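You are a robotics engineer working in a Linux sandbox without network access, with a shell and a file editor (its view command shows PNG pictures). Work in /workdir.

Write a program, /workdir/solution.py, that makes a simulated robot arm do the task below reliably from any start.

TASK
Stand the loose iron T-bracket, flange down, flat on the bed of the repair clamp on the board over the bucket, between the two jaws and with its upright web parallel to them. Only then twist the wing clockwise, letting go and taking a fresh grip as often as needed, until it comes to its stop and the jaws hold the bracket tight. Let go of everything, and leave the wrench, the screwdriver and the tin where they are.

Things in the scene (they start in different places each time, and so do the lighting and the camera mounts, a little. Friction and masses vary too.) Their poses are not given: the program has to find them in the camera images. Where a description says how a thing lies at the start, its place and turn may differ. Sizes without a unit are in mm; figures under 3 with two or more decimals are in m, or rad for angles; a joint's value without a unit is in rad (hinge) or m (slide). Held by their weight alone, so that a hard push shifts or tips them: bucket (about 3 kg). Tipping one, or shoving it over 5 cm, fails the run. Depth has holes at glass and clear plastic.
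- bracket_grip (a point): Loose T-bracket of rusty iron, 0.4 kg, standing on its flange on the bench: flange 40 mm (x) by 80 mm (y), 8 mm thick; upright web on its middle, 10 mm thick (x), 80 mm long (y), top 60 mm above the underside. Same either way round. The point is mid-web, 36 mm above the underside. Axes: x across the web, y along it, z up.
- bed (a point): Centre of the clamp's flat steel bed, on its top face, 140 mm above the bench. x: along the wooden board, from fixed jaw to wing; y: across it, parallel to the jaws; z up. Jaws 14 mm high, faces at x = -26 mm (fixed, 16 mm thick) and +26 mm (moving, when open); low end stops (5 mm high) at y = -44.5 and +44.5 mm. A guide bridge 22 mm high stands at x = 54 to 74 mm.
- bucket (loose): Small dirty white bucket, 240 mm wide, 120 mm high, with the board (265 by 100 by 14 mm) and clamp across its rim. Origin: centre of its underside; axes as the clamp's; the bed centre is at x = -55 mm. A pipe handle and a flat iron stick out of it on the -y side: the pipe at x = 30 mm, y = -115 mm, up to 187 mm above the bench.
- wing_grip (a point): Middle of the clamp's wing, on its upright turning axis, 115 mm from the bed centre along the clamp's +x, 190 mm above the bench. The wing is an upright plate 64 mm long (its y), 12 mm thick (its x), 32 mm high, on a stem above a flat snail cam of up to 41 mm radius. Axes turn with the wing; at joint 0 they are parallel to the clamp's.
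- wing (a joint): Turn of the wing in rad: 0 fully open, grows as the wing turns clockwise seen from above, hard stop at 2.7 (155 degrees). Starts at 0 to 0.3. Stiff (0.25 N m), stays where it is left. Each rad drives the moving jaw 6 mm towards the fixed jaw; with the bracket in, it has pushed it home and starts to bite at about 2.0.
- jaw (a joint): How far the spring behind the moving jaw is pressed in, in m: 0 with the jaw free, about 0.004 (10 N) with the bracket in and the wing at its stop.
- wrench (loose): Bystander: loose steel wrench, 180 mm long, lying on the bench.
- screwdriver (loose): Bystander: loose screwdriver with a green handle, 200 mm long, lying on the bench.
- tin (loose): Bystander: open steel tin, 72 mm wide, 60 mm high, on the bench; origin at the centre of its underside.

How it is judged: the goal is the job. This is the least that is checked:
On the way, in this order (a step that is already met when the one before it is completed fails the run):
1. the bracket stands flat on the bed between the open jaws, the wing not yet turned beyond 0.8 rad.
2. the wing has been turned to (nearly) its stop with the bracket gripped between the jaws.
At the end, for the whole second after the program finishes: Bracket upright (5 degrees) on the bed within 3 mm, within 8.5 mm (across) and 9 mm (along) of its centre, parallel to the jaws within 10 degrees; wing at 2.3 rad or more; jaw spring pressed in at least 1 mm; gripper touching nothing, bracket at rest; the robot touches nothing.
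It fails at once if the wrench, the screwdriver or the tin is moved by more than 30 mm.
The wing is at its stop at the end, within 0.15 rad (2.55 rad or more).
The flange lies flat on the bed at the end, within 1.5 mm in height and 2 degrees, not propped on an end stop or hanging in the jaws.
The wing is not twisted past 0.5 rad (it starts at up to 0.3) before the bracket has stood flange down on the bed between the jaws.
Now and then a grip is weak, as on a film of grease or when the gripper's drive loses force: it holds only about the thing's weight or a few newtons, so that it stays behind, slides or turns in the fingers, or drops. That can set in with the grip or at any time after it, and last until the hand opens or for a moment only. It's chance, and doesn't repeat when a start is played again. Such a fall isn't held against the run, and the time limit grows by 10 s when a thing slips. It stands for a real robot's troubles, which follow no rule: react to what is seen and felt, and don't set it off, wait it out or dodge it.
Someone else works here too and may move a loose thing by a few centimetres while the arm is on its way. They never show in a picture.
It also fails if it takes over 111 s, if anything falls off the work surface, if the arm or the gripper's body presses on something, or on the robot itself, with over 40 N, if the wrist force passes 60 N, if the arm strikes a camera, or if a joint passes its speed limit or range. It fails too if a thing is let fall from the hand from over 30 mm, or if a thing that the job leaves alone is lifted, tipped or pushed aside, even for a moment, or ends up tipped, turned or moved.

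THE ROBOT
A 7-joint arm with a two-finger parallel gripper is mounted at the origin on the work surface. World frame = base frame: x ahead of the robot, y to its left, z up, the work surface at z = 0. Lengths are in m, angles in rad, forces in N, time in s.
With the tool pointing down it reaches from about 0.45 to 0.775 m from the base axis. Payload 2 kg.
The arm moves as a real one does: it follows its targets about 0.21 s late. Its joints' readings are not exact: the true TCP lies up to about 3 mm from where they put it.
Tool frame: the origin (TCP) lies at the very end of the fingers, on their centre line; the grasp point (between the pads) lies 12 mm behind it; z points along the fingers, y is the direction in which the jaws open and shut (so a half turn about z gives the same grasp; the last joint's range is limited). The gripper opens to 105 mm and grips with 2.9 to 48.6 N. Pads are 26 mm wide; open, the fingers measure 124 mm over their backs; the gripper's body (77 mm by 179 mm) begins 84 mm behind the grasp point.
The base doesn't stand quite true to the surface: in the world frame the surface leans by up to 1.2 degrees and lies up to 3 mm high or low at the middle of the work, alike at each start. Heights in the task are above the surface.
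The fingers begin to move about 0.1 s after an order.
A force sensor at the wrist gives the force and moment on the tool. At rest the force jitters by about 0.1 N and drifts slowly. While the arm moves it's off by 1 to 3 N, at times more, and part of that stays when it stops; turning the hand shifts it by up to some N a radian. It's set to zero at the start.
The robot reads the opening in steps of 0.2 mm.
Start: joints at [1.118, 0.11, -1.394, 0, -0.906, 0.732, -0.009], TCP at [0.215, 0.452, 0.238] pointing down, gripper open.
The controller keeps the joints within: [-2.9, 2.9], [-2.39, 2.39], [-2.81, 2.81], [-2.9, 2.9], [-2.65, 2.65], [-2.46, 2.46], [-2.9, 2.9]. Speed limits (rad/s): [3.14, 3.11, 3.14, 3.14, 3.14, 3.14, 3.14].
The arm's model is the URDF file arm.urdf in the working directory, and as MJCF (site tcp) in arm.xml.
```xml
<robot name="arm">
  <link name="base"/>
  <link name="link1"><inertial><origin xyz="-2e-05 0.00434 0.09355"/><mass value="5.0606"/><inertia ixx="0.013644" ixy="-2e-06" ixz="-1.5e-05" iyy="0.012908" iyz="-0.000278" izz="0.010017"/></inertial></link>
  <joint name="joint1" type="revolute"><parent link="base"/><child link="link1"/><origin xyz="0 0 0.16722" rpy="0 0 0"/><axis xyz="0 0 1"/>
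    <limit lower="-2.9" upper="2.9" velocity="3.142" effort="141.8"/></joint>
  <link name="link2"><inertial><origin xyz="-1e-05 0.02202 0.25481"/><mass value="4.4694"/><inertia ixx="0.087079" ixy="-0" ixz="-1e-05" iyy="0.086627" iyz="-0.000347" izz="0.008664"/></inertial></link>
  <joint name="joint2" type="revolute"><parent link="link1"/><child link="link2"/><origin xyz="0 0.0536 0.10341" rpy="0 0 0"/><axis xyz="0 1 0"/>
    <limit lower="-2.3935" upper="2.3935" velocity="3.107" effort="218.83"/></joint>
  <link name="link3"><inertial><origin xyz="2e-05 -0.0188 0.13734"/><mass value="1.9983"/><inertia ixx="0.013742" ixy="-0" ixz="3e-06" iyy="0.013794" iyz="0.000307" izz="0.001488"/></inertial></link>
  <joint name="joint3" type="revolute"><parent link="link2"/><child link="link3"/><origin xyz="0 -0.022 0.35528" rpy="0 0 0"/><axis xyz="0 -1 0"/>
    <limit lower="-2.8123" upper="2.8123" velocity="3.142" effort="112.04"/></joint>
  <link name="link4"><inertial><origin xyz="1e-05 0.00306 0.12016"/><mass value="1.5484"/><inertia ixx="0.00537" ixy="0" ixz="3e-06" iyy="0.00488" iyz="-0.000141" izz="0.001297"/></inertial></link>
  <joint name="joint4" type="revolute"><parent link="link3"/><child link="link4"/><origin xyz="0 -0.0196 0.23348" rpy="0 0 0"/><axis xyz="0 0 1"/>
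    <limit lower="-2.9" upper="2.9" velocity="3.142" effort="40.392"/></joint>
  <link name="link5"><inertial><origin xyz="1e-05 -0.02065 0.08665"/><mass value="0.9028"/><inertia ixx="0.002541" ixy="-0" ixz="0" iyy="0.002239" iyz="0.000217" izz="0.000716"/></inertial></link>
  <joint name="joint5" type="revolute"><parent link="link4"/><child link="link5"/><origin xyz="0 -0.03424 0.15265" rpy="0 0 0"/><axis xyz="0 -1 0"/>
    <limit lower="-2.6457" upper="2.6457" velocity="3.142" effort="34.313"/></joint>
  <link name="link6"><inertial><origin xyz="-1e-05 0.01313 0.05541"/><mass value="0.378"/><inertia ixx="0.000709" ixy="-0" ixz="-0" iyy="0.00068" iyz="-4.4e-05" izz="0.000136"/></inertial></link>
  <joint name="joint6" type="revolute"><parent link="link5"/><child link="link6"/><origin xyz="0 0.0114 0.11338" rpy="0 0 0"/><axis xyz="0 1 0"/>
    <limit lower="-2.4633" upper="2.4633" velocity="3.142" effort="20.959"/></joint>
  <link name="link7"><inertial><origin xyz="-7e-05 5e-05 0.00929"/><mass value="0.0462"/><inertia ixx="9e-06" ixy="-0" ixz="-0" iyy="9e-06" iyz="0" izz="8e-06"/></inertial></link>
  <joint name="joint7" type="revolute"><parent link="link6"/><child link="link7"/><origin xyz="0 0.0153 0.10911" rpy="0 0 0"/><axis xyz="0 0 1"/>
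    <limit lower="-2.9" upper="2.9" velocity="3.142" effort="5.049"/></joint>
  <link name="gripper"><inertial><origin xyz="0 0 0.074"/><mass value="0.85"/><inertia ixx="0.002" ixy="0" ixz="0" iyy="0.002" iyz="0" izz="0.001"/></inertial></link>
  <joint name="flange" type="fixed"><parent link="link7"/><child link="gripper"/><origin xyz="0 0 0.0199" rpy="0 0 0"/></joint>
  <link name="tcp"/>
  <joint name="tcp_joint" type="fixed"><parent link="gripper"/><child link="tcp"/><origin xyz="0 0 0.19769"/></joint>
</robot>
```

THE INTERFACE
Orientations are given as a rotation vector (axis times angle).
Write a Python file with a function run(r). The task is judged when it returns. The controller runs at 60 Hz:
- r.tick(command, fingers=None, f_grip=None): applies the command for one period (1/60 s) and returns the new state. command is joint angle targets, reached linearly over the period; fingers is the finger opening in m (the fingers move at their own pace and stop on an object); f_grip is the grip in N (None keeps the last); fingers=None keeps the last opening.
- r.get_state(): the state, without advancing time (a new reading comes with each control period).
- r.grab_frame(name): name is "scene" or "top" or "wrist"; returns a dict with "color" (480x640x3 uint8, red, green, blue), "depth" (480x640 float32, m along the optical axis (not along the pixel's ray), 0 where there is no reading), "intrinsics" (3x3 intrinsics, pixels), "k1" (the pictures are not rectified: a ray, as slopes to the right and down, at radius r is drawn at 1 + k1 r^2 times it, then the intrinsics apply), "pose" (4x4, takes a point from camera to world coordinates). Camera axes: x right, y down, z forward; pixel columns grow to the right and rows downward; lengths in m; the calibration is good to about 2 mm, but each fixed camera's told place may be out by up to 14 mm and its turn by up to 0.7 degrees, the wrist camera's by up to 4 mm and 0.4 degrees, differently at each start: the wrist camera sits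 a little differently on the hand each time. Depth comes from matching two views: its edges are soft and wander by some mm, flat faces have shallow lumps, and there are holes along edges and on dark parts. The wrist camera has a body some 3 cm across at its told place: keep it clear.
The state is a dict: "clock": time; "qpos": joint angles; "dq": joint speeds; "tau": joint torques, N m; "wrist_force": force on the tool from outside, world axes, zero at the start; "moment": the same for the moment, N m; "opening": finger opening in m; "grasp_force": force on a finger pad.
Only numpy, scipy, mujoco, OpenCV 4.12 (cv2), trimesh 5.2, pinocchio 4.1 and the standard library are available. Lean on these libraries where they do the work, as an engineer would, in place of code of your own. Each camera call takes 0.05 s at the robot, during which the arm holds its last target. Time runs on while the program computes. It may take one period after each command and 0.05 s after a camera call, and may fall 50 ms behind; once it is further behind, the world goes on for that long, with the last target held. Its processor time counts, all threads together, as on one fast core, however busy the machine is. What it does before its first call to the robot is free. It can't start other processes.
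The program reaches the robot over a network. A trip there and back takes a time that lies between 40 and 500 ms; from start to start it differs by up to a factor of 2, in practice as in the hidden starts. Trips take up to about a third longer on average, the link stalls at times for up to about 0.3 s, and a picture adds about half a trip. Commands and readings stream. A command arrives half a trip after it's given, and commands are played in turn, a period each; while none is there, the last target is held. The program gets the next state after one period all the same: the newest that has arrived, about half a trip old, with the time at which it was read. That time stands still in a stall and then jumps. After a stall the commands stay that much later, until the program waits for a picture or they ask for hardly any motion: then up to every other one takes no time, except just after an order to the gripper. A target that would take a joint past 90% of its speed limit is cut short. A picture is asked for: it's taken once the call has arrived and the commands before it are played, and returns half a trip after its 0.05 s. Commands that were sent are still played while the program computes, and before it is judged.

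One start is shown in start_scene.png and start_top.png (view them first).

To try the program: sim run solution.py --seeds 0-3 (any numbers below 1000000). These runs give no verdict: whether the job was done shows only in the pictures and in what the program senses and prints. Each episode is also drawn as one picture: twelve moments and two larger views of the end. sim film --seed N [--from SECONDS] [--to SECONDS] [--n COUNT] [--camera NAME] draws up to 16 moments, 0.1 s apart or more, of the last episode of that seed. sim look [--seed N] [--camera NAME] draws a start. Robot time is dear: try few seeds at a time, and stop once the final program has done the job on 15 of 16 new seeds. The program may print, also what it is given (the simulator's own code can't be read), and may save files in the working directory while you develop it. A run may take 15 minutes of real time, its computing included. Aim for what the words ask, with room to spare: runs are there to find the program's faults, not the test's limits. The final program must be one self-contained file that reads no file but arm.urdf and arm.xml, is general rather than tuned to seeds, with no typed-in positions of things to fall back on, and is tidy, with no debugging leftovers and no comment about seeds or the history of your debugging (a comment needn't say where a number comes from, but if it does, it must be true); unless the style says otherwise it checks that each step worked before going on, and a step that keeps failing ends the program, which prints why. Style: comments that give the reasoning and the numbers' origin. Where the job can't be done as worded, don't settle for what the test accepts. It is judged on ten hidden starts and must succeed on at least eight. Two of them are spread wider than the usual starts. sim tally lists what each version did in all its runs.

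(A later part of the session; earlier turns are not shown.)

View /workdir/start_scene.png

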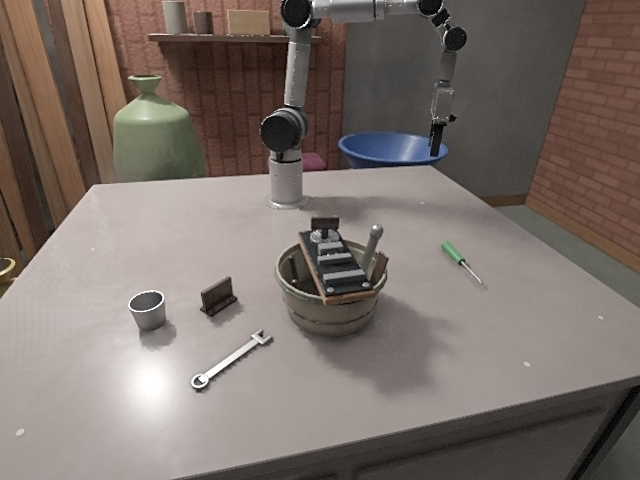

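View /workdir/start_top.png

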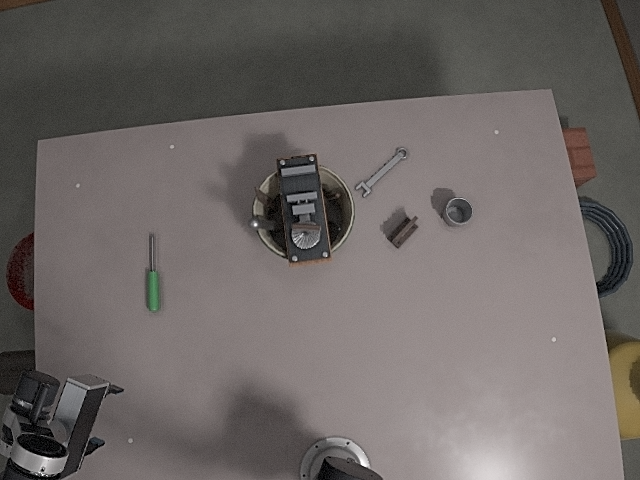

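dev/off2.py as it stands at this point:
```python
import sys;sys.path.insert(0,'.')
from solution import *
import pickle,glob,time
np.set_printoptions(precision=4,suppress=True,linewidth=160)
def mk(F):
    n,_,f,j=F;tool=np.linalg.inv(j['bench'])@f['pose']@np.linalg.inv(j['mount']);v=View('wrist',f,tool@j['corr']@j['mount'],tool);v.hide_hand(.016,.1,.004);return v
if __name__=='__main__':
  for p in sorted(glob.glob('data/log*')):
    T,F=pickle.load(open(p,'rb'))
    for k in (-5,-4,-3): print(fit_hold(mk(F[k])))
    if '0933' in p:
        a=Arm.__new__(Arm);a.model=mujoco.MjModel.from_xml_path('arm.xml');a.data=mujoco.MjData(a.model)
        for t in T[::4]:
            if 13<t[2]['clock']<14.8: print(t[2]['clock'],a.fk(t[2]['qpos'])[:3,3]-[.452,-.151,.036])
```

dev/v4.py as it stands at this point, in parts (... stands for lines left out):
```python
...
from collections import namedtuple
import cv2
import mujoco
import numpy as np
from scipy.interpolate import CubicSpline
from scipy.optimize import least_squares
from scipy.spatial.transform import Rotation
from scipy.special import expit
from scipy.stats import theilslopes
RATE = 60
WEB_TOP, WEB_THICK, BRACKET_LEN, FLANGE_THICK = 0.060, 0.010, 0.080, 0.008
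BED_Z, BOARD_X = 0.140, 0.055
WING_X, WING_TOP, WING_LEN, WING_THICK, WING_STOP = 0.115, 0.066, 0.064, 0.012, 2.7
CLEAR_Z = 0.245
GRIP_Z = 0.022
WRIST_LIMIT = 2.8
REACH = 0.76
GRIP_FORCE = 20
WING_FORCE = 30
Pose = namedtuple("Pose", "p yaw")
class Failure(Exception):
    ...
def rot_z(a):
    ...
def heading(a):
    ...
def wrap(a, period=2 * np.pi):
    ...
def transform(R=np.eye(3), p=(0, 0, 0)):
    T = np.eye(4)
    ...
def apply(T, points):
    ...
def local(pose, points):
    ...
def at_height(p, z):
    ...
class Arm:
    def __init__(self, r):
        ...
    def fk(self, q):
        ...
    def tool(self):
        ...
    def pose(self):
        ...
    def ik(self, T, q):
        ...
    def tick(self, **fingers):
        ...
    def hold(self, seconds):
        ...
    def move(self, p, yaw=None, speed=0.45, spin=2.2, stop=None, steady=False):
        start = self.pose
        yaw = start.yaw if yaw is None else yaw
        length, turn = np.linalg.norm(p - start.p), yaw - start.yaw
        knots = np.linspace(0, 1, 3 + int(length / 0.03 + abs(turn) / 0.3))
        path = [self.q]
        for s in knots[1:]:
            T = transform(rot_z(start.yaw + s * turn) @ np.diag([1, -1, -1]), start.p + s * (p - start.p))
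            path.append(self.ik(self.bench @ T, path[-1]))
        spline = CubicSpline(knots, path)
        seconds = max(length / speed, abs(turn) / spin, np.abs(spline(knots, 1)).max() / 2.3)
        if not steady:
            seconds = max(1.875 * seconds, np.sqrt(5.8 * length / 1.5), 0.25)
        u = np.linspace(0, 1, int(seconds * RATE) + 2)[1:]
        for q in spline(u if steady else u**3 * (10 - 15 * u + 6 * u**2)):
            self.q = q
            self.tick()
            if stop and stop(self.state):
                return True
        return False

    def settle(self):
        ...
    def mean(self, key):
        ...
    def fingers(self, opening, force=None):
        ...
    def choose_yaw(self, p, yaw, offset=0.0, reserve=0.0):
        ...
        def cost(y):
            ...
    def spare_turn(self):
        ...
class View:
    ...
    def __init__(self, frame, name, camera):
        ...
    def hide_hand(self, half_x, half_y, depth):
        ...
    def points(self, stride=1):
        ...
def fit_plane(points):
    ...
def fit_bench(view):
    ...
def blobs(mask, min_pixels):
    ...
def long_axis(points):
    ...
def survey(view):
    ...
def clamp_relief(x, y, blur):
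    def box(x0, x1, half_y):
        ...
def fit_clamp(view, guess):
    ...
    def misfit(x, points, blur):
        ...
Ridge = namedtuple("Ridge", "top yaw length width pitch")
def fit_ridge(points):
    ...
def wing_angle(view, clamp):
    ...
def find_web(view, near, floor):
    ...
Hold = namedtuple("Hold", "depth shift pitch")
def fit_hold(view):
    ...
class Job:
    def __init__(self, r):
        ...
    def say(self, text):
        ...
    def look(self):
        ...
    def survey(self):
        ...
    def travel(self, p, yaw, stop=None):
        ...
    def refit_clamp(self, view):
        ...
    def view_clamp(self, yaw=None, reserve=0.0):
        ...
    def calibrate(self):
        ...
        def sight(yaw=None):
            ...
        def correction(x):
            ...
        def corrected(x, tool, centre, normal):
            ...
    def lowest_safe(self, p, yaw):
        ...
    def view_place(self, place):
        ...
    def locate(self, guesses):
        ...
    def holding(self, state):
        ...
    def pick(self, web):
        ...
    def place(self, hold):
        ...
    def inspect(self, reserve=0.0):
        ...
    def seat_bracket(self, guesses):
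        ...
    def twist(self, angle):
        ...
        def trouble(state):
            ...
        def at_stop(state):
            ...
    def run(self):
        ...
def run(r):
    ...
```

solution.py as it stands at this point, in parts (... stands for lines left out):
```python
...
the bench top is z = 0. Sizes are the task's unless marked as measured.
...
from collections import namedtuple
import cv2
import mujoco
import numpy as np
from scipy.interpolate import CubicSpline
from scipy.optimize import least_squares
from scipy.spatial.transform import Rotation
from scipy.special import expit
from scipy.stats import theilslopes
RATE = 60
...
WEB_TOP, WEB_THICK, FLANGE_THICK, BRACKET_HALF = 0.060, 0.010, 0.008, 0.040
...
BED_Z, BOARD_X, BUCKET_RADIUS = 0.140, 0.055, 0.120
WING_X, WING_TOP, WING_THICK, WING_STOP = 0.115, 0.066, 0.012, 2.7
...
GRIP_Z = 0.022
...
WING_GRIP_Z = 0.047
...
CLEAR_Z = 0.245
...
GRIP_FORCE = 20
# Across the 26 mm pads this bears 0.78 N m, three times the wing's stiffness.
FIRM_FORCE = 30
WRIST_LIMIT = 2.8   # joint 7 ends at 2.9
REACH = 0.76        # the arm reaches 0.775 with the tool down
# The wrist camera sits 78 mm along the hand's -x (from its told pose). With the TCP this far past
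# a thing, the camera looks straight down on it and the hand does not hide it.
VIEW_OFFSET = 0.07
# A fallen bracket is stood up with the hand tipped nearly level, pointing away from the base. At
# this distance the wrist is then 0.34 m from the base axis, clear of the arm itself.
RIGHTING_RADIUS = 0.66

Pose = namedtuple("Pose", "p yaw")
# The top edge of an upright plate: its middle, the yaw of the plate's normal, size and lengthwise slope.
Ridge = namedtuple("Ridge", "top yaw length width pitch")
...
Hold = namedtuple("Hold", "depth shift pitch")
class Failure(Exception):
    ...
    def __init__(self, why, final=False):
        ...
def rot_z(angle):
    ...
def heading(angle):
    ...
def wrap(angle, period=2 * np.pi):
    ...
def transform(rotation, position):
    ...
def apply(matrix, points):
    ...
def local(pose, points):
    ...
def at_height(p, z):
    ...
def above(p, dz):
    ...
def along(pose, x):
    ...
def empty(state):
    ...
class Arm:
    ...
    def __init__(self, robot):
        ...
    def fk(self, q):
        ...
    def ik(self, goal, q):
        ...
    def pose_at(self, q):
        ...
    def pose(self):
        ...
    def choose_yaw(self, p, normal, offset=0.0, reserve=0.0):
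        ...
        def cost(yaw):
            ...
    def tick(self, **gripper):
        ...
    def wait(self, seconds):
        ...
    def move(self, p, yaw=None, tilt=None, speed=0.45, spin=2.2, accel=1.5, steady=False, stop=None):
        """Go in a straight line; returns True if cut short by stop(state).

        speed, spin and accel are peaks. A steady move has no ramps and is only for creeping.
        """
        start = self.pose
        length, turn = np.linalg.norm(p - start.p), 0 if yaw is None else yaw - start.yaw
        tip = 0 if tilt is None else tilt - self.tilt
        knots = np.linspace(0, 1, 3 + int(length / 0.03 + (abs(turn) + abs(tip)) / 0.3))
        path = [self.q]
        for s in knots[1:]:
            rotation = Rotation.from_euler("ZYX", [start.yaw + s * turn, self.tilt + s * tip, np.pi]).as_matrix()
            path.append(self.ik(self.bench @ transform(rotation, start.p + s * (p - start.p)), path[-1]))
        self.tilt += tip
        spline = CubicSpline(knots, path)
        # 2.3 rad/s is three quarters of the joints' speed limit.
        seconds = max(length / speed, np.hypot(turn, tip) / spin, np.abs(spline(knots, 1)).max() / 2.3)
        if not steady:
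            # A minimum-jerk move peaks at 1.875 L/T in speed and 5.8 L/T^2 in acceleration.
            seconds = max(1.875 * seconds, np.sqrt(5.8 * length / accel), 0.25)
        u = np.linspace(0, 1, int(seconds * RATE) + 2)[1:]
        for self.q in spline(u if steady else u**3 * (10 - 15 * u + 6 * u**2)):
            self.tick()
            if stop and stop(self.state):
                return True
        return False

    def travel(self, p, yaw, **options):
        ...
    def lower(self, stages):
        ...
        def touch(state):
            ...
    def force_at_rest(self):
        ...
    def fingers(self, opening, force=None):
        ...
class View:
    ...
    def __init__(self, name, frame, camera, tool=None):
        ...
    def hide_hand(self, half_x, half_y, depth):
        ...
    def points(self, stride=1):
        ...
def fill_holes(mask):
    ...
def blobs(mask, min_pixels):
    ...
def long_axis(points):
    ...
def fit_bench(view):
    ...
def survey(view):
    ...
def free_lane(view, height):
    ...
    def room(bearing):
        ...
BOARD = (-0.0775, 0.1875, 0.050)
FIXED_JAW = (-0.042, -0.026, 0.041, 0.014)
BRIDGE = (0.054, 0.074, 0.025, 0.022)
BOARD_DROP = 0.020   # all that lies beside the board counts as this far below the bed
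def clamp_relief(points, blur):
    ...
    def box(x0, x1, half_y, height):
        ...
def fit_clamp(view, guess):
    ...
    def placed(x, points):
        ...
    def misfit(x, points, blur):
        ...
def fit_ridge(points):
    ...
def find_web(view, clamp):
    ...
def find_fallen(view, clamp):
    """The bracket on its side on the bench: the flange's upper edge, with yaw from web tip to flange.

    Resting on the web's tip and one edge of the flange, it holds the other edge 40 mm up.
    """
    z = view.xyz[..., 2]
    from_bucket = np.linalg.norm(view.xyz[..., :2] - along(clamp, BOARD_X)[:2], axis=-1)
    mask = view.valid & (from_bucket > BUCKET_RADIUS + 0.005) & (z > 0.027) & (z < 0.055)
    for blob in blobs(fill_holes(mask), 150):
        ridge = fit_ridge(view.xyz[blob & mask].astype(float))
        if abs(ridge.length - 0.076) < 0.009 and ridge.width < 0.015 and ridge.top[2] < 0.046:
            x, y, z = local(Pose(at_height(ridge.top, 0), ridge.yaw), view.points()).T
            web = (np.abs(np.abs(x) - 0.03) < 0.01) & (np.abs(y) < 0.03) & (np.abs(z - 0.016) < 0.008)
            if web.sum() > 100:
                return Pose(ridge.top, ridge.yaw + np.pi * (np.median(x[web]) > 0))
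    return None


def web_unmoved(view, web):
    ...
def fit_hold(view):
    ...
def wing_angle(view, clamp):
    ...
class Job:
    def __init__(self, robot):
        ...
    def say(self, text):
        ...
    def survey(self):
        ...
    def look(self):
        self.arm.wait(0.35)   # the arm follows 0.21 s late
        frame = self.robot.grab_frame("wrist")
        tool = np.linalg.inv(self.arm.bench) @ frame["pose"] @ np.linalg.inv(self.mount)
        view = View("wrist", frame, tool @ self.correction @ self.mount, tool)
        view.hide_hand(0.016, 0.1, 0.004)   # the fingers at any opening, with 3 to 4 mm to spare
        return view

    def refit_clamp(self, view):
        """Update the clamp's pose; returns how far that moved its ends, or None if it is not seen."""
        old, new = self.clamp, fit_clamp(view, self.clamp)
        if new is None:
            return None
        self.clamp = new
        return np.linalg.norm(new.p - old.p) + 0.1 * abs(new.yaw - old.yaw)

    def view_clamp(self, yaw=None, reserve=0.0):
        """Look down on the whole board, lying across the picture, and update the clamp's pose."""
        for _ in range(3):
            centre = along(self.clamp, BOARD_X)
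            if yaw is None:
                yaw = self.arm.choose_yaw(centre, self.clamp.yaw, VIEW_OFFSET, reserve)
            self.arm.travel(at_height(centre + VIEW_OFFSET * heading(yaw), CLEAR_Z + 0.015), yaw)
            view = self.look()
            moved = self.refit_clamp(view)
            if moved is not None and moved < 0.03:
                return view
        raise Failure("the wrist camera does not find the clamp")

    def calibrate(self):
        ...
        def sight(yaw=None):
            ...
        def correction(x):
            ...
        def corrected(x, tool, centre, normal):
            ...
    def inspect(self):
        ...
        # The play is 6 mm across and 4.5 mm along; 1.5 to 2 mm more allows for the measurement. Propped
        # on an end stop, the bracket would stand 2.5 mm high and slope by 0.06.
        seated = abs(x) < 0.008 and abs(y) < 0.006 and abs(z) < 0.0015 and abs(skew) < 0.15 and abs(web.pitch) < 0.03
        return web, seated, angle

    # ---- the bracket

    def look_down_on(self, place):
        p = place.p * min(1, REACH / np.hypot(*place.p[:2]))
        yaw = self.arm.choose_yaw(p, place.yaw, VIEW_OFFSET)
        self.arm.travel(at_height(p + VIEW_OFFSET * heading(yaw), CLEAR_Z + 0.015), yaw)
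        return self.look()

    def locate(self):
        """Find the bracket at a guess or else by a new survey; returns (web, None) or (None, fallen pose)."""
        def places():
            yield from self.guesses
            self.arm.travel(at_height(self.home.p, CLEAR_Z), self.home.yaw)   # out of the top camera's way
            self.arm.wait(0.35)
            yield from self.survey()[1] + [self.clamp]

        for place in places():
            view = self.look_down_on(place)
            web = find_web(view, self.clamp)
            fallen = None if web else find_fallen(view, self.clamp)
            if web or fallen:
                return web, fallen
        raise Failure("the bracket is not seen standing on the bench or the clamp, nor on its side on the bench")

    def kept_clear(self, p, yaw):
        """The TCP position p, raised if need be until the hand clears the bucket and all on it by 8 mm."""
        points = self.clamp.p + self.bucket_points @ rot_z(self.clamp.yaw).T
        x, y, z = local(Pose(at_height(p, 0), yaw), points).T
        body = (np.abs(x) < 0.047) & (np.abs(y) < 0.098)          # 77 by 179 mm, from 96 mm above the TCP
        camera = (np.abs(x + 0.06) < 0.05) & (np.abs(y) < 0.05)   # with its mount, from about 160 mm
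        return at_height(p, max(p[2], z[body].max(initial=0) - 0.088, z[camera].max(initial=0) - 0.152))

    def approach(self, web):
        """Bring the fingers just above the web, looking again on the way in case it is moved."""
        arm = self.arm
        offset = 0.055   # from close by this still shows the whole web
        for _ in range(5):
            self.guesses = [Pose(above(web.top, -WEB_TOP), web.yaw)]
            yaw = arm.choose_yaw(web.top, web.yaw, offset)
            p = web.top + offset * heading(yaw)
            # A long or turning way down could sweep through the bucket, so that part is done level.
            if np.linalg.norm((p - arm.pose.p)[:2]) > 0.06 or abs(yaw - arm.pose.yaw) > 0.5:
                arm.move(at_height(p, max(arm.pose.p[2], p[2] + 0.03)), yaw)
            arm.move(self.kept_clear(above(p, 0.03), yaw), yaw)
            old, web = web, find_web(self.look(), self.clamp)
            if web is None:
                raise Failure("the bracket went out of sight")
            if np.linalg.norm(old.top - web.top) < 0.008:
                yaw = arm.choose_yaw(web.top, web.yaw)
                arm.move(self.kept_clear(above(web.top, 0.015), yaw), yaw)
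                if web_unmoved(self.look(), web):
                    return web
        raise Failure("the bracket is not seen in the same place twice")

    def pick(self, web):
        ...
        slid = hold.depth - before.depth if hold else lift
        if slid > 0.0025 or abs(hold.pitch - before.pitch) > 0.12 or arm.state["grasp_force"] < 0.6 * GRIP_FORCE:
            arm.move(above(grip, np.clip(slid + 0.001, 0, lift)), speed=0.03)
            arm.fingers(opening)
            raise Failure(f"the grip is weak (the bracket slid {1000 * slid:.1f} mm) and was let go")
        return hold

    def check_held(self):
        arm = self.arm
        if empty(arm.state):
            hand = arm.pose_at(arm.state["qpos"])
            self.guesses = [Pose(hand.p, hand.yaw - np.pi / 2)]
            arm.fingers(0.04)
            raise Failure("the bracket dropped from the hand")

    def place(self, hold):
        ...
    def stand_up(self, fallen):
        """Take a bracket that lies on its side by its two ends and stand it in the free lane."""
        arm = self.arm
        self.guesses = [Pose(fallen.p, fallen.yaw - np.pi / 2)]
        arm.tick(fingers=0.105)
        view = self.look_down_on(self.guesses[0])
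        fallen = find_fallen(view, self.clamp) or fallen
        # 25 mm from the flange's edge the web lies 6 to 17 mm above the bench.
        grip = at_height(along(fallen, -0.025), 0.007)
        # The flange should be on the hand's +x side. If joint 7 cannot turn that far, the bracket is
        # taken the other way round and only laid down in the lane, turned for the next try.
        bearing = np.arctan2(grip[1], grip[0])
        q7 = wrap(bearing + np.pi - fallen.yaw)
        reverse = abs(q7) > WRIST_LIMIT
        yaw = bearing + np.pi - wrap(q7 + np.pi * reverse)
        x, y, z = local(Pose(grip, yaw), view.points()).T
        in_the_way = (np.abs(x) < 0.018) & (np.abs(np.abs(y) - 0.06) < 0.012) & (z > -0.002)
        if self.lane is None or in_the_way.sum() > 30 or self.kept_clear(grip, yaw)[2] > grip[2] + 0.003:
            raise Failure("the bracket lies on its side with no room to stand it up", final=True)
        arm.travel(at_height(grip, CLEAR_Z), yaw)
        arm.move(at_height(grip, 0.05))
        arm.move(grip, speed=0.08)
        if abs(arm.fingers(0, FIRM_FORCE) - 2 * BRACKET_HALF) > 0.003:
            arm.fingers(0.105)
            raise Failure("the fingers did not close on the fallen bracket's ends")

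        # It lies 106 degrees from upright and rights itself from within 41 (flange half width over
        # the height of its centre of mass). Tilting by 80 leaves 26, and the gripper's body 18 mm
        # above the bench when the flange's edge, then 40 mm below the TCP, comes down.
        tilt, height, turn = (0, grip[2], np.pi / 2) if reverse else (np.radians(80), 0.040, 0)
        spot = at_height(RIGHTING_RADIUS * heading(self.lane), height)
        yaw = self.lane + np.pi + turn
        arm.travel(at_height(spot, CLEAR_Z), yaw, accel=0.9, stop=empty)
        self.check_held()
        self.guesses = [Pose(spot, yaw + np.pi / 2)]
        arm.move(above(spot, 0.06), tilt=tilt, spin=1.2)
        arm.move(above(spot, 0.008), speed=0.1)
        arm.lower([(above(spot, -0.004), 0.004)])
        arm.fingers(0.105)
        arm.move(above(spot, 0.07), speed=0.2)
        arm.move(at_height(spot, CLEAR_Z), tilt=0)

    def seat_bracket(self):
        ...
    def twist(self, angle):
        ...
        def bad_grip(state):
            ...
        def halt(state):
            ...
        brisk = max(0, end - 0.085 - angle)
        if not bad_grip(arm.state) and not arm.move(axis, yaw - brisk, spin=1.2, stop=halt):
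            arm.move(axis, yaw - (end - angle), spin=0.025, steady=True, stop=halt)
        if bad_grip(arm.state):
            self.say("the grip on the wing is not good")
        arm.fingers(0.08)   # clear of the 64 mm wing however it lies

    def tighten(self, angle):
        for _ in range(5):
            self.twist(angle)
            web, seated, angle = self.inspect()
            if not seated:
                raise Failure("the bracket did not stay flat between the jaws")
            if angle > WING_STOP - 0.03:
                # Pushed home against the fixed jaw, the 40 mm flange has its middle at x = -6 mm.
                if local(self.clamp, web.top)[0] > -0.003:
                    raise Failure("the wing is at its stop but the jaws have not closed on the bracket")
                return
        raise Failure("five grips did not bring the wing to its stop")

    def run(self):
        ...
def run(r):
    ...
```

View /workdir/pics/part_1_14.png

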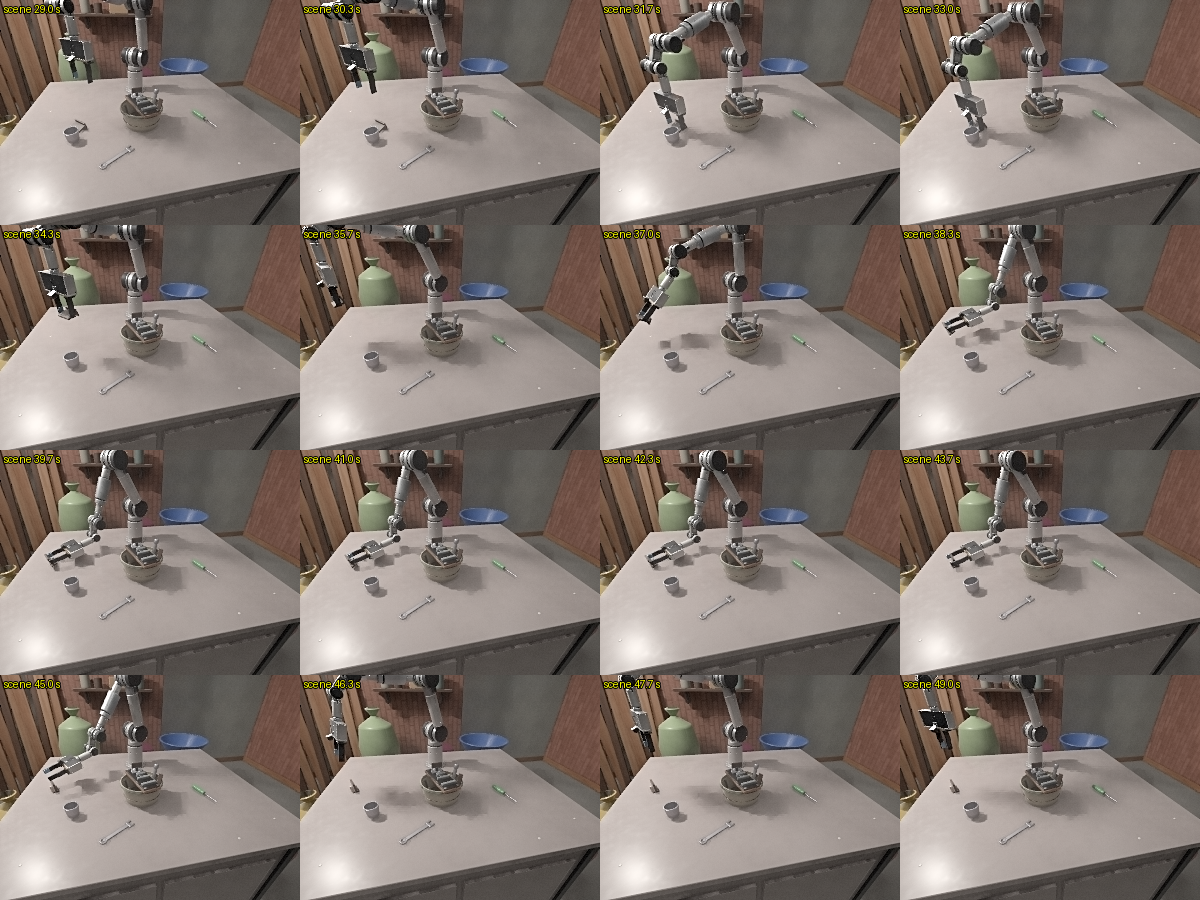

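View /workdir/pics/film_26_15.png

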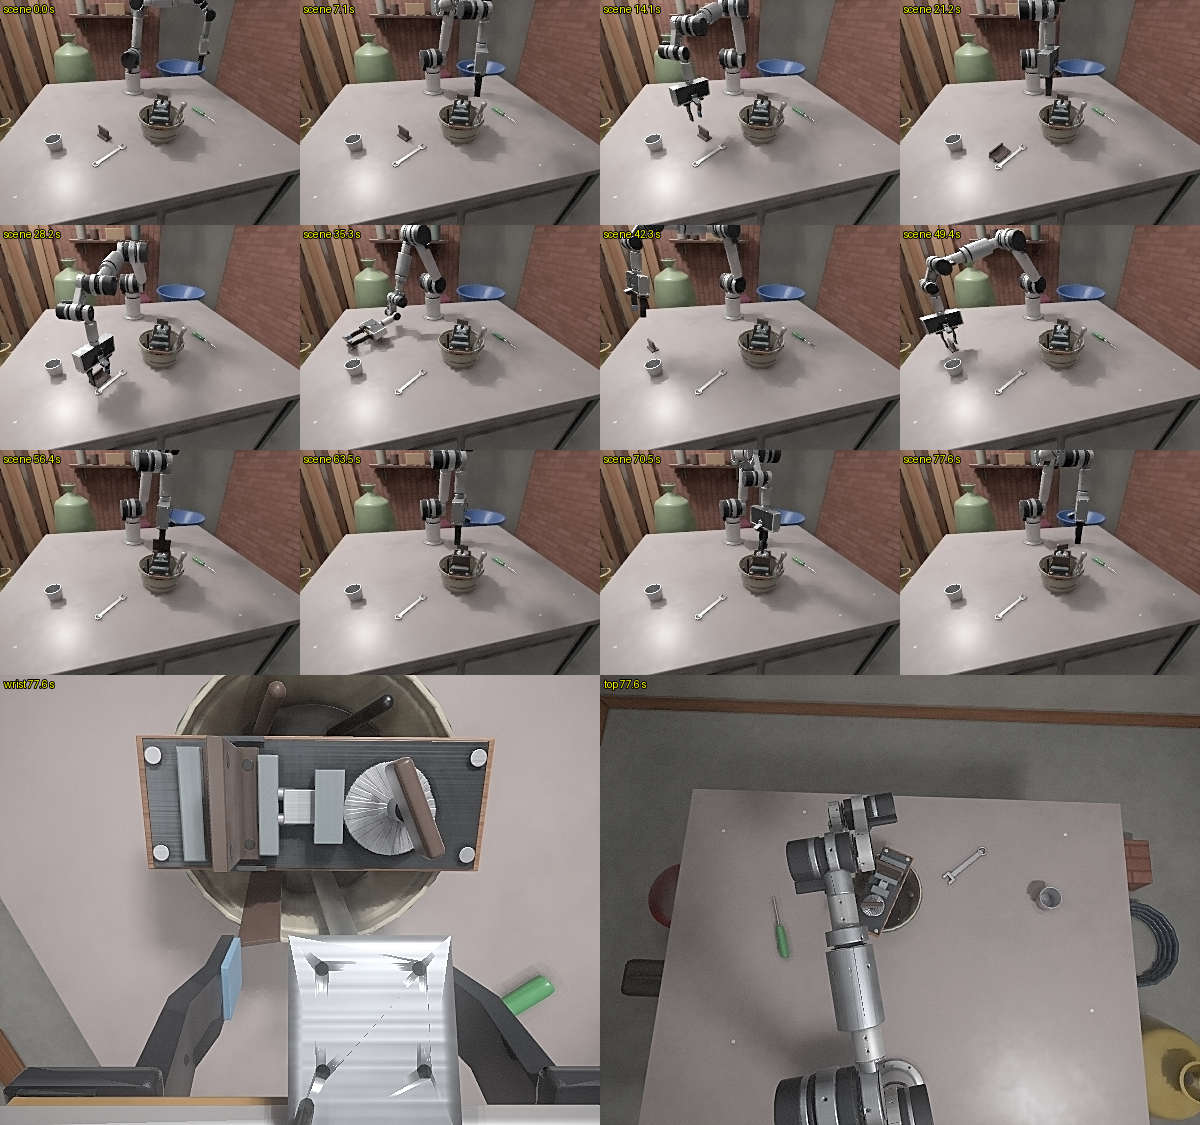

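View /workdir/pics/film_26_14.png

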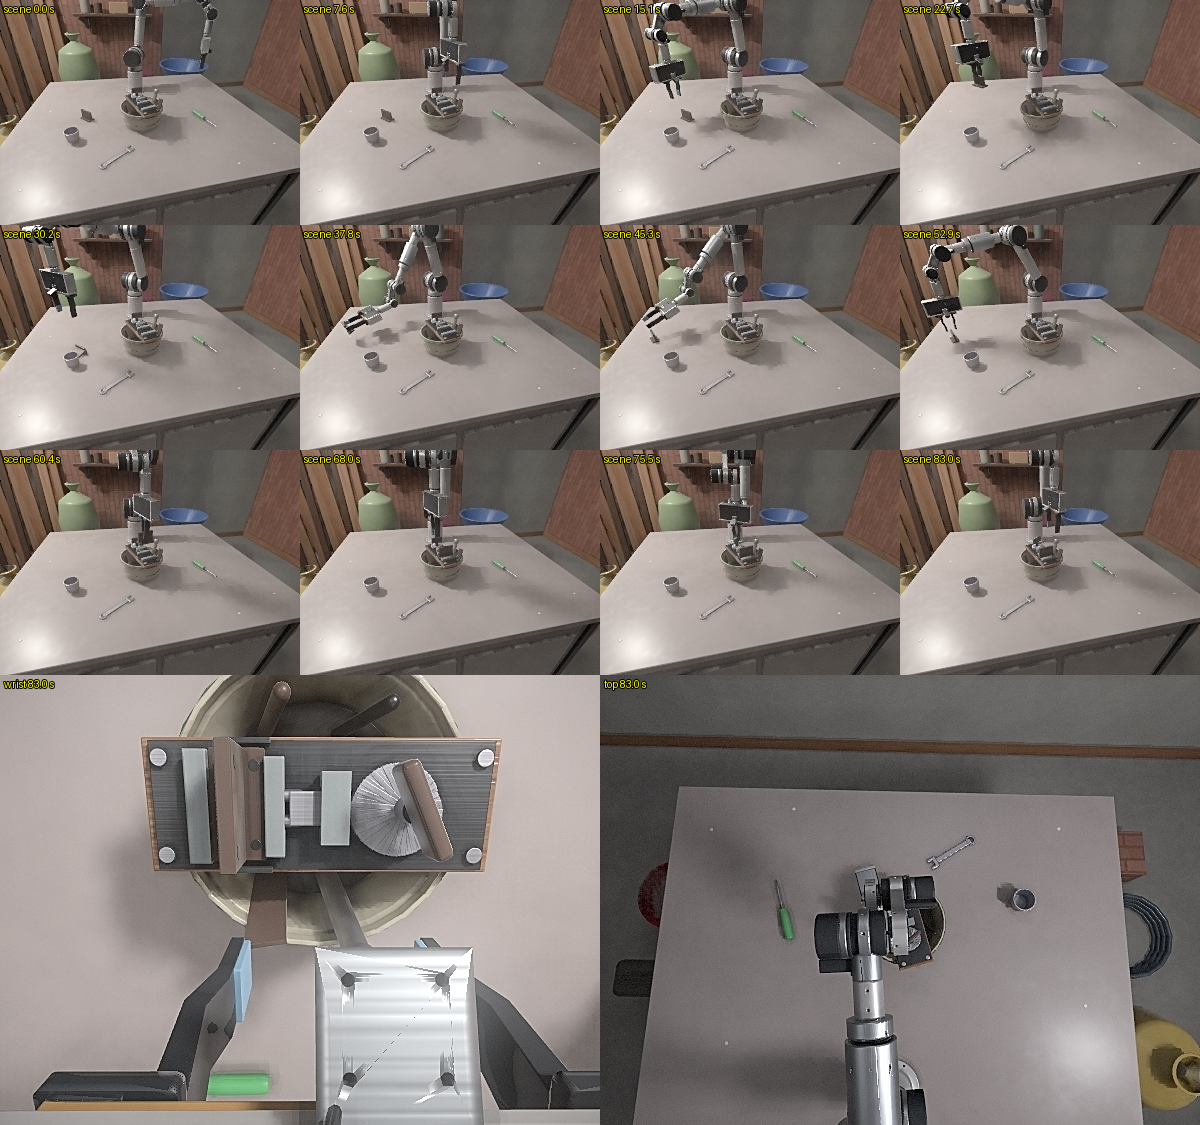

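```bash
cd /workdir; cat > dev/off6.py <<'E'
from off2 import *
a=Arm.__new__(Arm);a.model=mujoco.MjModel.from_xml_path('arm.xml');a.data=mujoco.MjData(a.model)
for p in sorted(glob.glob('data/log*'))[:3]:
    T,F=pickle.load(open(p,'rb'))
    t=np.array([x[2]['clock'] for x in T]);fz=np.array([x[2]['wrist_force'][2] for x in T]);m=(t>27)&(t<30.2)&(fz>1)&(fz<7)
    print('N/mm',np.polyfit(t[m],fz[m],1)[0]/3)
    f=F[0][2];j=F[-1][3];P=View('wrist',f,j['corr']@j['mount']).points();P=P[P[:,2]<-.06]
    for z in np.arange(-.16,-.06,.015):
        Q=P[(P[:,2]>z)&(P[:,2]<z+.015)]
        if len(Q)>100: print(round(z,3),len(Q),np.percentile(Q[:,0],[2,50,98]),np.percentile(Q[:,1],[2,98]))
E
python dev/off6.py
```

```text
N/mm 7.375943837701969
-0.13 37752 [-0.0549 -0.0405 -0.0218] [-0.0314  0.0606]
-0.115 7266 [-0.0545 -0.0189 -0.0112] [-0.0499  0.0783]
-0.1 4654 [-0.042  -0.011   0.0023] [-0.0621  0.0674]
-0.085 5042 [-0.0148 -0.0079  0.0095] [-0.064   0.0659]
-0.07 3126 [-0.0144 -0.0071  0.0124] [-0.0652  0.0665]
N/mm 8.234228536999215
-0.13 34672 [-0.0547 -0.0417 -0.0214] [-0.0214  0.0561]
-0.115 8179 [-0.053  -0.0185 -0.0119] [-0.0276  0.0818]
-0.1 3943 [-0.0308 -0.0098  0.0033] [-0.0591  0.0781]
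-0.085 4579 [-0.0146 -0.0072  0.0104] [-0.0635  0.0679]
-0.07 2762 [-0.0142 -0.0053  0.0148] [-0.066   0.0671]
N/mm 10.511582493492131
-0.13 33426 [-0.0542 -0.0403 -0.0217] [-0.0252  0.0644]
-0.115 9159 [-0.0549 -0.0192 -0.0133] [-0.033   0.0823]
-0.1 3713 [-0.0437 -0.0111  0.0022] [-0.0601  0.0724]
-0.085 4891 [-0.0143 -0.0077  0.0099] [-0.064   0.0656]
-0.07 2796 [-0.0144 -0.0068  0.0137] [-0.0655  0.067 ]
```

```bash
cd /workdir; python - <<'E'
s=open('solution.py').read()
def rep(a,b):
    global s
    assert s.count(a)==1,a
    s=s.replace(a,b)
a=s.index("        body = (np.abs(x)");b=s.index("    def approach")
s=s[:a]+'''        lowest = [z[(x > x0 - 0.008) & (x < x1 + 0.008) & (np.abs(y) < half_y + 0.008)].max(initial=0) + 0.008 - height
                  for x0, x1, half_y, height in HAND_PARTS]
        return at_height(p, max(p[2], *lowest))

'''+s[b:]
rep('''# A fallen bracket is stood''','''# The hand above the fingers, as (x from, x to, half width, height above the TCP): the gripper's
# body, the plate on its camera side (measured in wrist pictures) and the camera with room for a mount.
HAND_PARTS = ((-0.039, 0.039, 0.090, 0.096), (-0.055, 0, 0.090, 0.110), (-0.100, 0, 0.040, 0.160))
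# A fallen bracket is stood''')
rep('''        for self.q in spline(u if steady else u**3 * (10 - 15 * u + 6 * u**2)):
''','''        for q in spline(u if steady else u**3 * (10 - 15 * u + 6 * u**2)):
            self.q = q
''')
rep('''    def refit_clamp(''','''    def look_from_above(self, p, yaw):
        """Look straight down on p, or as nearly so as the arm reaches."""
        hand = p + VIEW_OFFSET * heading(yaw)
        self.arm.travel(at_height(hand * min(1, REACH / np.hypot(*hand[:2])), CLEAR_Z + 0.015), yaw)
        return self.look()

    def refit_clamp(''')
rep('''            self.arm.travel(at_height(centre + VIEW_OFFSET * heading(yaw), CLEAR_Z + 0.015), yaw)
            view = self.look()
''','''            view = self.look_from_above(centre, yaw)
''')
a=s.index("    def look_down_on");b=s.index("    def locate")
s=s[:a]+'''    def view_bracket(self, guess):
        return self.look_from_above(guess.p, self.arm.choose_yaw(guess.p, guess.yaw, VIEW_OFFSET))

'''+s[b:]
s=s.replace("self.look_down_on(","self.view_bracket(")
rep('''            x, y, z = local(Pose(at_height(ridge.top, 0), ridge.yaw), view.points()).T
            web = (np.abs(np.abs(x) - 0.03) < 0.01) & (np.abs(y) < 0.03) & (np.abs(z - 0.016) < 0.008)
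''','''            # 30 mm to one side of that edge the web is about 16 mm high; on the other there is bench.
            x, y, height = local(Pose(at_height(ridge.top, 0), ridge.yaw), view.points()).T
            web = (np.abs(np.abs(x) - 0.03) < 0.01) & (np.abs(y) < 0.03) & (np.abs(height - 0.016) < 0.008)
''')
rep('''        x, y, z = local(Pose(grip, yaw), view.points()).T
''','''        # The open fingers come down 52 to 62 mm to either side and must not land on a bystander.
        x, y, z = local(Pose(grip, yaw), view.points()).T
''')
rep("    def check_held(self):\n",'    def check_held(self):\n        """If the bracket is gone, note where the hand was so as to look there first."""\n')
rep("    def tighten(self, angle):\n",'    def tighten(self, angle):\n        """Twist and look, with fresh grips, until the wing is seen at its stop."""\n')
open('solution.py','w').write(s)
E
awk 'length>120{print FILENAME": "FNR}' solution.py; python -m pyflakes solution.py 2>&1 | head -3; sed -n '/^class Job/,$p' solution.py | sed -n '120,330p'; sim run solution.py --seeds 100-107 | grep -v drawn
```

```text
    def locate(self):
        """Find the bracket at a guess or else by a new survey; returns (web, None) or (None, fallen pose)."""
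        def places():
            yield from self.guesses
            self.arm.travel(at_height(self.home.p, CLEAR_Z), self.home.yaw)   # out of the top camera's way
            self.arm.wait(0.35)
            yield from self.survey()[1] + [self.clamp]

        for place in places():
            view = self.view_bracket(place)
            web = find_web(view, self.clamp)
            fallen = None if web else find_fallen(view, self.clamp)
            if web or fallen:
                return web, fallen
        raise Failure("the bracket is not seen standing on the bench or the clamp, nor on its side on the bench")

    def kept_clear(self, p, yaw):
        """The TCP position p, raised if need be until the hand clears the bucket and all on it by 8 mm."""
        points = self.clamp.p + self.bucket_points @ rot_z(self.clamp.yaw).T
        x, y, z = local(Pose(at_height(p, 0), yaw), points).T
        lowest = [z[(x > x0 - 0.008) & (x < x1 + 0.008) & (np.abs(y) < half_y + 0.008)].max(initial=0) + 0.008 - height
                  for x0, x1, half_y, height in HAND_PARTS]
        return at_height(p, max(p[2], *lowest))

    def approach(self, web):
        """Bring the fingers just above the web, looking again on the way in case it is moved."""
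        arm = self.arm
        offset = 0.055   # from close by this still shows the whole web
        for _ in range(5):
            self.guesses = [Pose(above(web.top, -WEB_TOP), web.yaw)]
            yaw = arm.choose_yaw(web.top, web.yaw, offset)
            p = web.top + offset * heading(yaw)
            # A long or turning way down could sweep through the bucket, so that part is done level.
            if np.linalg.norm((p - arm.pose.p)[:2]) > 0.06 or abs(yaw - arm.pose.yaw) > 0.5:
                arm.move(at_height(p, max(arm.pose.p[2], p[2] + 0.03)), yaw)
            arm.move(self.kept_clear(above(p, 0.03), yaw), yaw)
            old, web = web, find_web(self.look(), self.clamp)
            if web is None:
                raise Failure("the bracket went out of sight")
            if np.linalg.norm(old.top - web.top) < 0.008:
                yaw = arm.choose_yaw(web.top, web.yaw)
                arm.move(self.kept_clear(above(web.top, 0.015), yaw), yaw)
                if web_unmoved(self.look(), web):
                    return web
        raise Failure("the bracket is not seen in the same place twice")

    def pick(self, web):
        """Grip the web and lift it 15 mm; returns the hold if the bracket has come along."""
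        arm = self.arm
        opening = 0.04
        arm.tick(fingers=opening)
        web = self.approach(web)
        grip = self.kept_clear(above(web.top, GRIP_Z - WEB_TOP), arm.pose.yaw)
        if grip[2] > web.top[2] - 0.012:
            raise Failure("the bracket stands too close to the bucket to be gripped", final=True)
        arm.move(grip, speed=0.1)
        closed = arm.fingers(0, GRIP_FORCE)
        before = fit_hold(self.look())
        if abs(closed - WEB_THICK) > 0.002 or before is None:
            arm.fingers(opening)
            raise Failure(f"the fingers closed to {1000 * closed:.1f} mm and the bracket is not seen in them")

        lift = 0.015
        arm.move(above(grip, lift), speed=0.1)
        hold = fit_hold(self.look())
        # The measurement scatters by about 0.5 mm and 0.03 rad; the limits are well above that.
        slid = hold.depth - before.depth if hold else lift
        if slid > 0.0025 or abs(hold.pitch - before.pitch) > 0.12 or arm.state["grasp_force"] < 0.6 * GRIP_FORCE:
            arm.move(above(grip, np.clip(slid + 0.001, 0, lift)), speed=0.03)
            arm.fingers(opening)
            raise Failure(f"the grip is weak (the bracket slid {1000 * slid:.1f} mm) and was let go")
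        return hold

    def check_held(self):
        """If the bracket is gone, note where the hand was so as to look there first."""
        arm = self.arm
        if empty(arm.state):
            hand = arm.pose_at(arm.state["qpos"])
            self.guesses = [Pose(hand.p, hand.yaw - np.pi / 2)]
            arm.fingers(0.04)
            raise Failure("the bracket dropped from the hand")

    def place(self, hold):
        """Carry the bracket to the bed, set it down and let go."""
        arm = self.arm
        # Lifting at under a tenth of g adds little to the load on the grip.
        yaw = arm.choose_yaw(self.clamp.p, self.clamp.yaw)
        arm.travel(at_height(self.clamp.p, CLEAR_Z + hold.depth - GRIP_Z), yaw, accel=0.9, stop=empty)
        self.check_held()

        # Look from up there and again from 4 mm above the jaws: the bucket may have been moved, and
        # the bracket may have slid. If its flange has left the picture, assume that it hangs low.
        for i in range(4):
            view = self.look()
            self.check_held()
            hold = fit_hold(view) or Hold(WEB_TOP - 0.005, 0, 0)
            view.hide_hand(0.06, 0.025, hold.depth + 0.01)
            moved = self.refit_clamp(view) or 0
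            yaw = arm.choose_yaw(self.clamp.p, self.clamp.yaw)
            seat = above(self.clamp.p - hold.shift * heading(yaw), hold.depth + BRACKET_HALF * abs(hold.pitch))
            if i > 0 and moved < 0.003:
                break
            if moved > 0.008:
                arm.move(at_height(seat, arm.pose.p[2]), yaw)
            arm.move(above(seat, 0.018), yaw, accel=0.9)
        else:
            raise Failure("the clamp is not seen in the same place twice")

        # A touch is acted on up to 0.8 s late and the arm gives about 8 N per mm (measured), so it slows
        # down for the 5 mm end stops and again for the bed.
        lowest = at_height(seat, min(seat[2], self.clamp.p[2] + GRIP_Z) - 0.005)
        arm.lower([(above(seat, 0.007), 0.012), (above(seat, 0.002), 0.006), (lowest, 0.003)])
        self.guesses = [self.clamp]
        arm.fingers(0.026)   # 8 mm clear of the web, and with their backs still between the jaws

    def stand_up(self, fallen):
        """Take a bracket that lies on its side by its two ends and stand it in the free lane."""
        arm = self.arm
        self.guesses = [Pose(fallen.p, fallen.yaw - np.pi / 2)]
        arm.tick(fingers=0.105)
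        view = self.view_bracket(self.guesses[0])
        fallen = find_fallen(view, self.clamp) or fallen
        # 25 mm from the flange's edge the web lies 6 to 17 mm above the bench.
        grip = at_height(along(fallen, -0.025), 0.007)
        # The flange should be on the hand's +x side. If joint 7 cannot turn that far, the bracket is
        # taken the other way round and only laid down in the lane, turned for the next try.
        bearing = np.arctan2(grip[1], grip[0])
        q7 = wrap(bearing + np.pi - fallen.yaw)
        reverse = abs(q7) > WRIST_LIMIT
        yaw = bearing + np.pi - wrap(q7 + np.pi * reverse)
        # The open fingers come down 52 to 62 mm to either side and must not land on a bystander.
        x, y, z = local(Pose(grip, yaw), view.points()).T
        in_the_way = (np.abs(x) < 0.018) & (np.abs(np.abs(y) - 0.06) < 0.012) & (z > -0.002)
        if self.lane is None or in_the_way.sum() > 30 or self.kept_clear(grip, yaw)[2] > grip[2] + 0.003:
            raise Failure("the bracket lies on its side with no room to stand it up", final=True)
        arm.travel(at_height(grip, CLEAR_Z), yaw)
        arm.move(at_height(grip, 0.05))
        arm.move(grip, speed=0.08)
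        if abs(arm.fingers(0, FIRM_FORCE) - 2 * BRACKET_HALF) > 0.003:
            arm.fingers(0.105)
            raise Failure("the fingers did not close on the fallen bracket's ends")

        # It lies 106 degrees from upright and rights itself from within 41 (flange half width over
        # the height of its centre of mass). Tilting by 80 leaves 26, and the gripper's body 18 mm
        # above the bench when the flange's edge, then 40 mm below the TCP, comes down.
        tilt, height, turn = (0, grip[2], np.pi / 2) if reverse else (np.radians(80), 0.040, 0)
        spot = at_height(RIGHTING_RADIUS * heading(self.lane), height)
        yaw = self.lane + np.pi + turn
        arm.travel(at_height(spot, CLEAR_Z), yaw, accel=0.9, stop=empty)
        self.check_held()
        self.guesses = [Pose(spot, yaw + np.pi / 2)]
        arm.move(above(spot, 0.06), tilt=tilt, spin=1.2)
        arm.move(above(spot, 0.008), speed=0.1)
        arm.lower([(above(spot, -0.004), 0.004)])
        arm.fingers(0.105)
        arm.move(above(spot, 0.07), speed=0.2)
        arm.move(at_height(spot, CLEAR_Z), tilt=0)

    def seat_bracket(self):
        """Pick and place until the bracket is seen flat on the bed; returns the wing's angle."""
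        web = None
        for _ in range(7):
            web, fallen = (web, None) if web else self.locate()
            try:
                if fallen:
                    self.say("the bracket lies on its side")
                    self.stand_up(fallen)
                    continue
                self.place(self.pick(web))
            except Failure as failure:
                # With the bracket still in the hand there is nothing to start afresh from.
                if failure.final or self.arm.state["grasp_force"] > 1:
                    raise
                self.say(failure)
                web = None
                continue
            web, seated, angle = self.inspect()
            if seated:
                return angle
            self.say("the bracket is not flat between the jaws")
        raise Failure("seven tries did not stand the bracket on the bed")

    # ---- the wing

    def twist(self, angle):
        """Grip the wing, now at `angle`, and turn it until it stops, slips or joint 7 ends."""
        arm = self.arm
        end = WING_STOP + 0.05   # the wing's angle is measured to about 0.02
        axis = above(along(self.clamp, WING_X), WING_GRIP_Z)
        yaw = arm.choose_yaw(axis, self.clamp.yaw - angle, reserve=end - angle)
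        arm.tick(fingers=0.06)
        arm.travel(at_height(axis, CLEAR_Z), yaw)
        clamp = fit_clamp(self.look(), self.clamp)
        if clamp and np.linalg.norm(clamp.p - self.clamp.p) > 0.01:
            self.clamp = clamp
            self.say("the bucket has been moved")
            return
        idle_moment, idle_force = arm.state["moment"][2], arm.state["wrist_force"]
        arm.move(axis, speed=0.15)
        arm.fingers(0, FIRM_FORCE)

        start = arm.q[6]
        end = min(end, angle + WRIST_LIMIT - start)
        running = []

        def bad_grip(state):
            # A wing that turns in the fingers forces them open. 30 N is half the wrist's limit.
            return abs(state["opening"] - WING_THICK) > 0.003 or np.linalg.norm(state["wrist_force"] - idle_force) > 30

        def halt(state):
            # Measured: the wing runs at 0.30 N m and the whole bucket turns at about 0.45. That gap is
seed 100: ran (43.65 s, 0.3 s of it while the program computed)
  peaks (forces smoothed over 0.04 s; joint_speed as a share of its limit): {'wrist_N': 13.15, 'joint_speed': 0.71}
  printed:
     10.5 s  wrist camera corrected by [-3.7  0.3] mm and [-0.08 -0.  ] degrees
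     29.5 s  bracket at (1.0, -0.9, 0.1) mm from the bed centre, skew 0.1 and slope -0.0 degrees; wing at 0.15 rad
     41.8 s  bracket at (-5.3, 1.7, 0.3) mm from the bed centre, skew 0.2 and slope -0.3 degrees; wing at 2.70 rad
     41.8 s  done: the bracket is clamped, the wing is at its stop and the hand is clear
seed 101: ran (46.43 s, 0.32 s of it while the program computed)
  peaks (forces smoothed over 0.04 s; joint_speed as a share of its limit): {'wrist_N': 11.22, 'joint_speed': 0.71}
  printed:
     10.5 s  wrist camera corrected by [-2.8  0.6] mm and [ 0.   -0.13] degrees
     31.9 s  bracket at (0.5, -0.2, -0.2) mm from the bed centre, skew 0.5 and slope 0.1 degrees; wing at 0.11 rad
     44.5 s  bracket at (-5.0, 2.0, -0.2) mm from the bed centre, skew -0.1 and slope -0.1 degrees; wing at 2.69 rad
     44.5 s  done: the bracket is clamped, the wing is at its stop and the hand is clear
seed 102: ran (48.07 s, 0.37 s of it while the program computed)
  peaks (forces smoothed over 0.04 s; joint_speed as a share of its limit): {'wrist_N': 10.6, 'joint_speed': 0.71}; upsets: ['bracket was moved 26 mm at 13.6 s']
  printed:
      9.9 s  wrist camera corrected by [ 0.4 -0. ] mm and [-0.15 -0.03] degrees
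     14.1 s  the bracket went out of sight
     33.8 s  bracket at (0.6, -0.4, -0.0) mm from the bed centre, skew 0.4 and slope -0.1 degrees; wing at 0.22 rad
     46.2 s  bracket at (-5.5, 1.7, -0.0) mm from the bed centre, skew -0.5 and slope -0.1 degrees; wing at 2.70 rad
     46.2 s  done: the bracket is clamped, the wing is at its stop and the hand is clear
seed 103: ran (47.05 s, 0.28 s of it while the program computed)
  peaks (forces smoothed over 0.04 s; joint_speed as a share of its limit): {'wrist_N': 12.96, 'joint_speed': 0.71}; upsets: ['bracket was moved 18 mm at 14.5 s']
  printed:
     10.7 s  wrist camera corrected by [-2.8  2.5] mm and [-0.01 -0.15] degrees
     32.6 s  bracket at (1.4, 0.7, -0.1) mm from the bed centre, skew -0.2 and slope 0.0 degrees; wing at 0.20 rad
     45.2 s  bracket at (-5.5, 2.5, -0.1) mm from the bed centre, skew -0.3 and slope 0.0 degrees; wing at 2.69 rad
     45.2 s  done: the bracket is clamped, the wing is at its stop and the hand is clear
seed 104: ran (46.18 s, 0.3 s of it while the program computed)
  peaks (forces smoothed over 0.04 s; joint_speed as a share of its limit): {'wrist_N': 8.72, 'joint_speed': 0.71}
  printed:
     10.1 s  wrist camera corrected by [-2.9 -0.3] mm and [-0.15  0.06] degrees
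     32.1 s  bracket at (0.9, -0.8, 0.1) mm from the bed centre, skew -0.4 and slope -0.0 degrees; wing at 0.17 rad
     44.4 s  bracket at (-5.7, 1.3, 0.2) mm from the bed centre, skew -0.4 and slope 0.0 degrees; wing at 2.69 rad
     44.4 s  done: the bracket is clamped, the wing is at its stop and the hand is clear
seed 105: ran (48.28 s, 0.29 s of it while the program computed)
  peaks (forces smoothed over 0.04 s; joint_speed as a share of its limit): {'wrist_N': 12.84, 'joint_speed': 0.71}; upsets: ['bracket was moved 29 mm at 14.5 s']
  printed:
     10.4 s  wrist camera corrected by [-0.2  3.5] mm and [0.09 0.01] degrees
     33.5 s  bracket at (0.3, -0.3, -0.1) mm from the bed centre, skew 0.5 and slope 0.2 degrees; wing at 0.24 rad
     46.4 s  bracket at (-5.4, 1.9, -0.1) mm from the bed centre, skew -1.1 and slope -0.2 degrees; wing at 2.69 rad
     46.4 s  done: the bracket is clamped, the wing is at its stop and the hand is clear
seed 106: ran (44.68 s, 0.42 s of it while the program computed)
  peaks (forces smoothed over 0.04 s; joint_speed as a share of its limit): {'wrist_N': 14.95, 'joint_speed': 0.72}
  printed:
     10.8 s  wrist camera corrected by [-1.   0.9] mm and [0.27 0.  ] degrees
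     30.3 s  bracket at (1.8, -0.6, -0.6) mm from the bed centre, skew 0.0 and slope 0.1 degrees; wing at 0.21 rad
     42.9 s  bracket at (-4.9, 2.0, -0.7) mm from the bed centre, skew -0.2 and slope -0.1 degrees; wing at 2.70 rad
     42.9 s  done: the bracket is clamped, the wing is at its stop and the hand is clear
seed 107: ran (43.95 s, 0.38 s of it while the program computed)
  peaks (forces smoothed over 0.04 s; joint_speed as a share of its limit): {'wrist_N': 12.12, 'joint_speed': 0.71}
  printed:
     10.4 s  wrist camera corrected by [-0.9  1.3] mm and [0.26 0.17] degrees
     30.2 s  bracket at (1.4, 0.5, 0.1) mm from the bed centre, skew 0.3 and slope -0.1 degrees; wing at 0.28 rad
     42.1 s  bracket at (-5.6, 1.4, 0.2) mm from the bed centre, skew -0.2 and slope 0.1 degrees; wing at 2.70 rad
     42.1 s  done: the bracket is clamped, the wing is at its stop and the hand is clear
8 run
```

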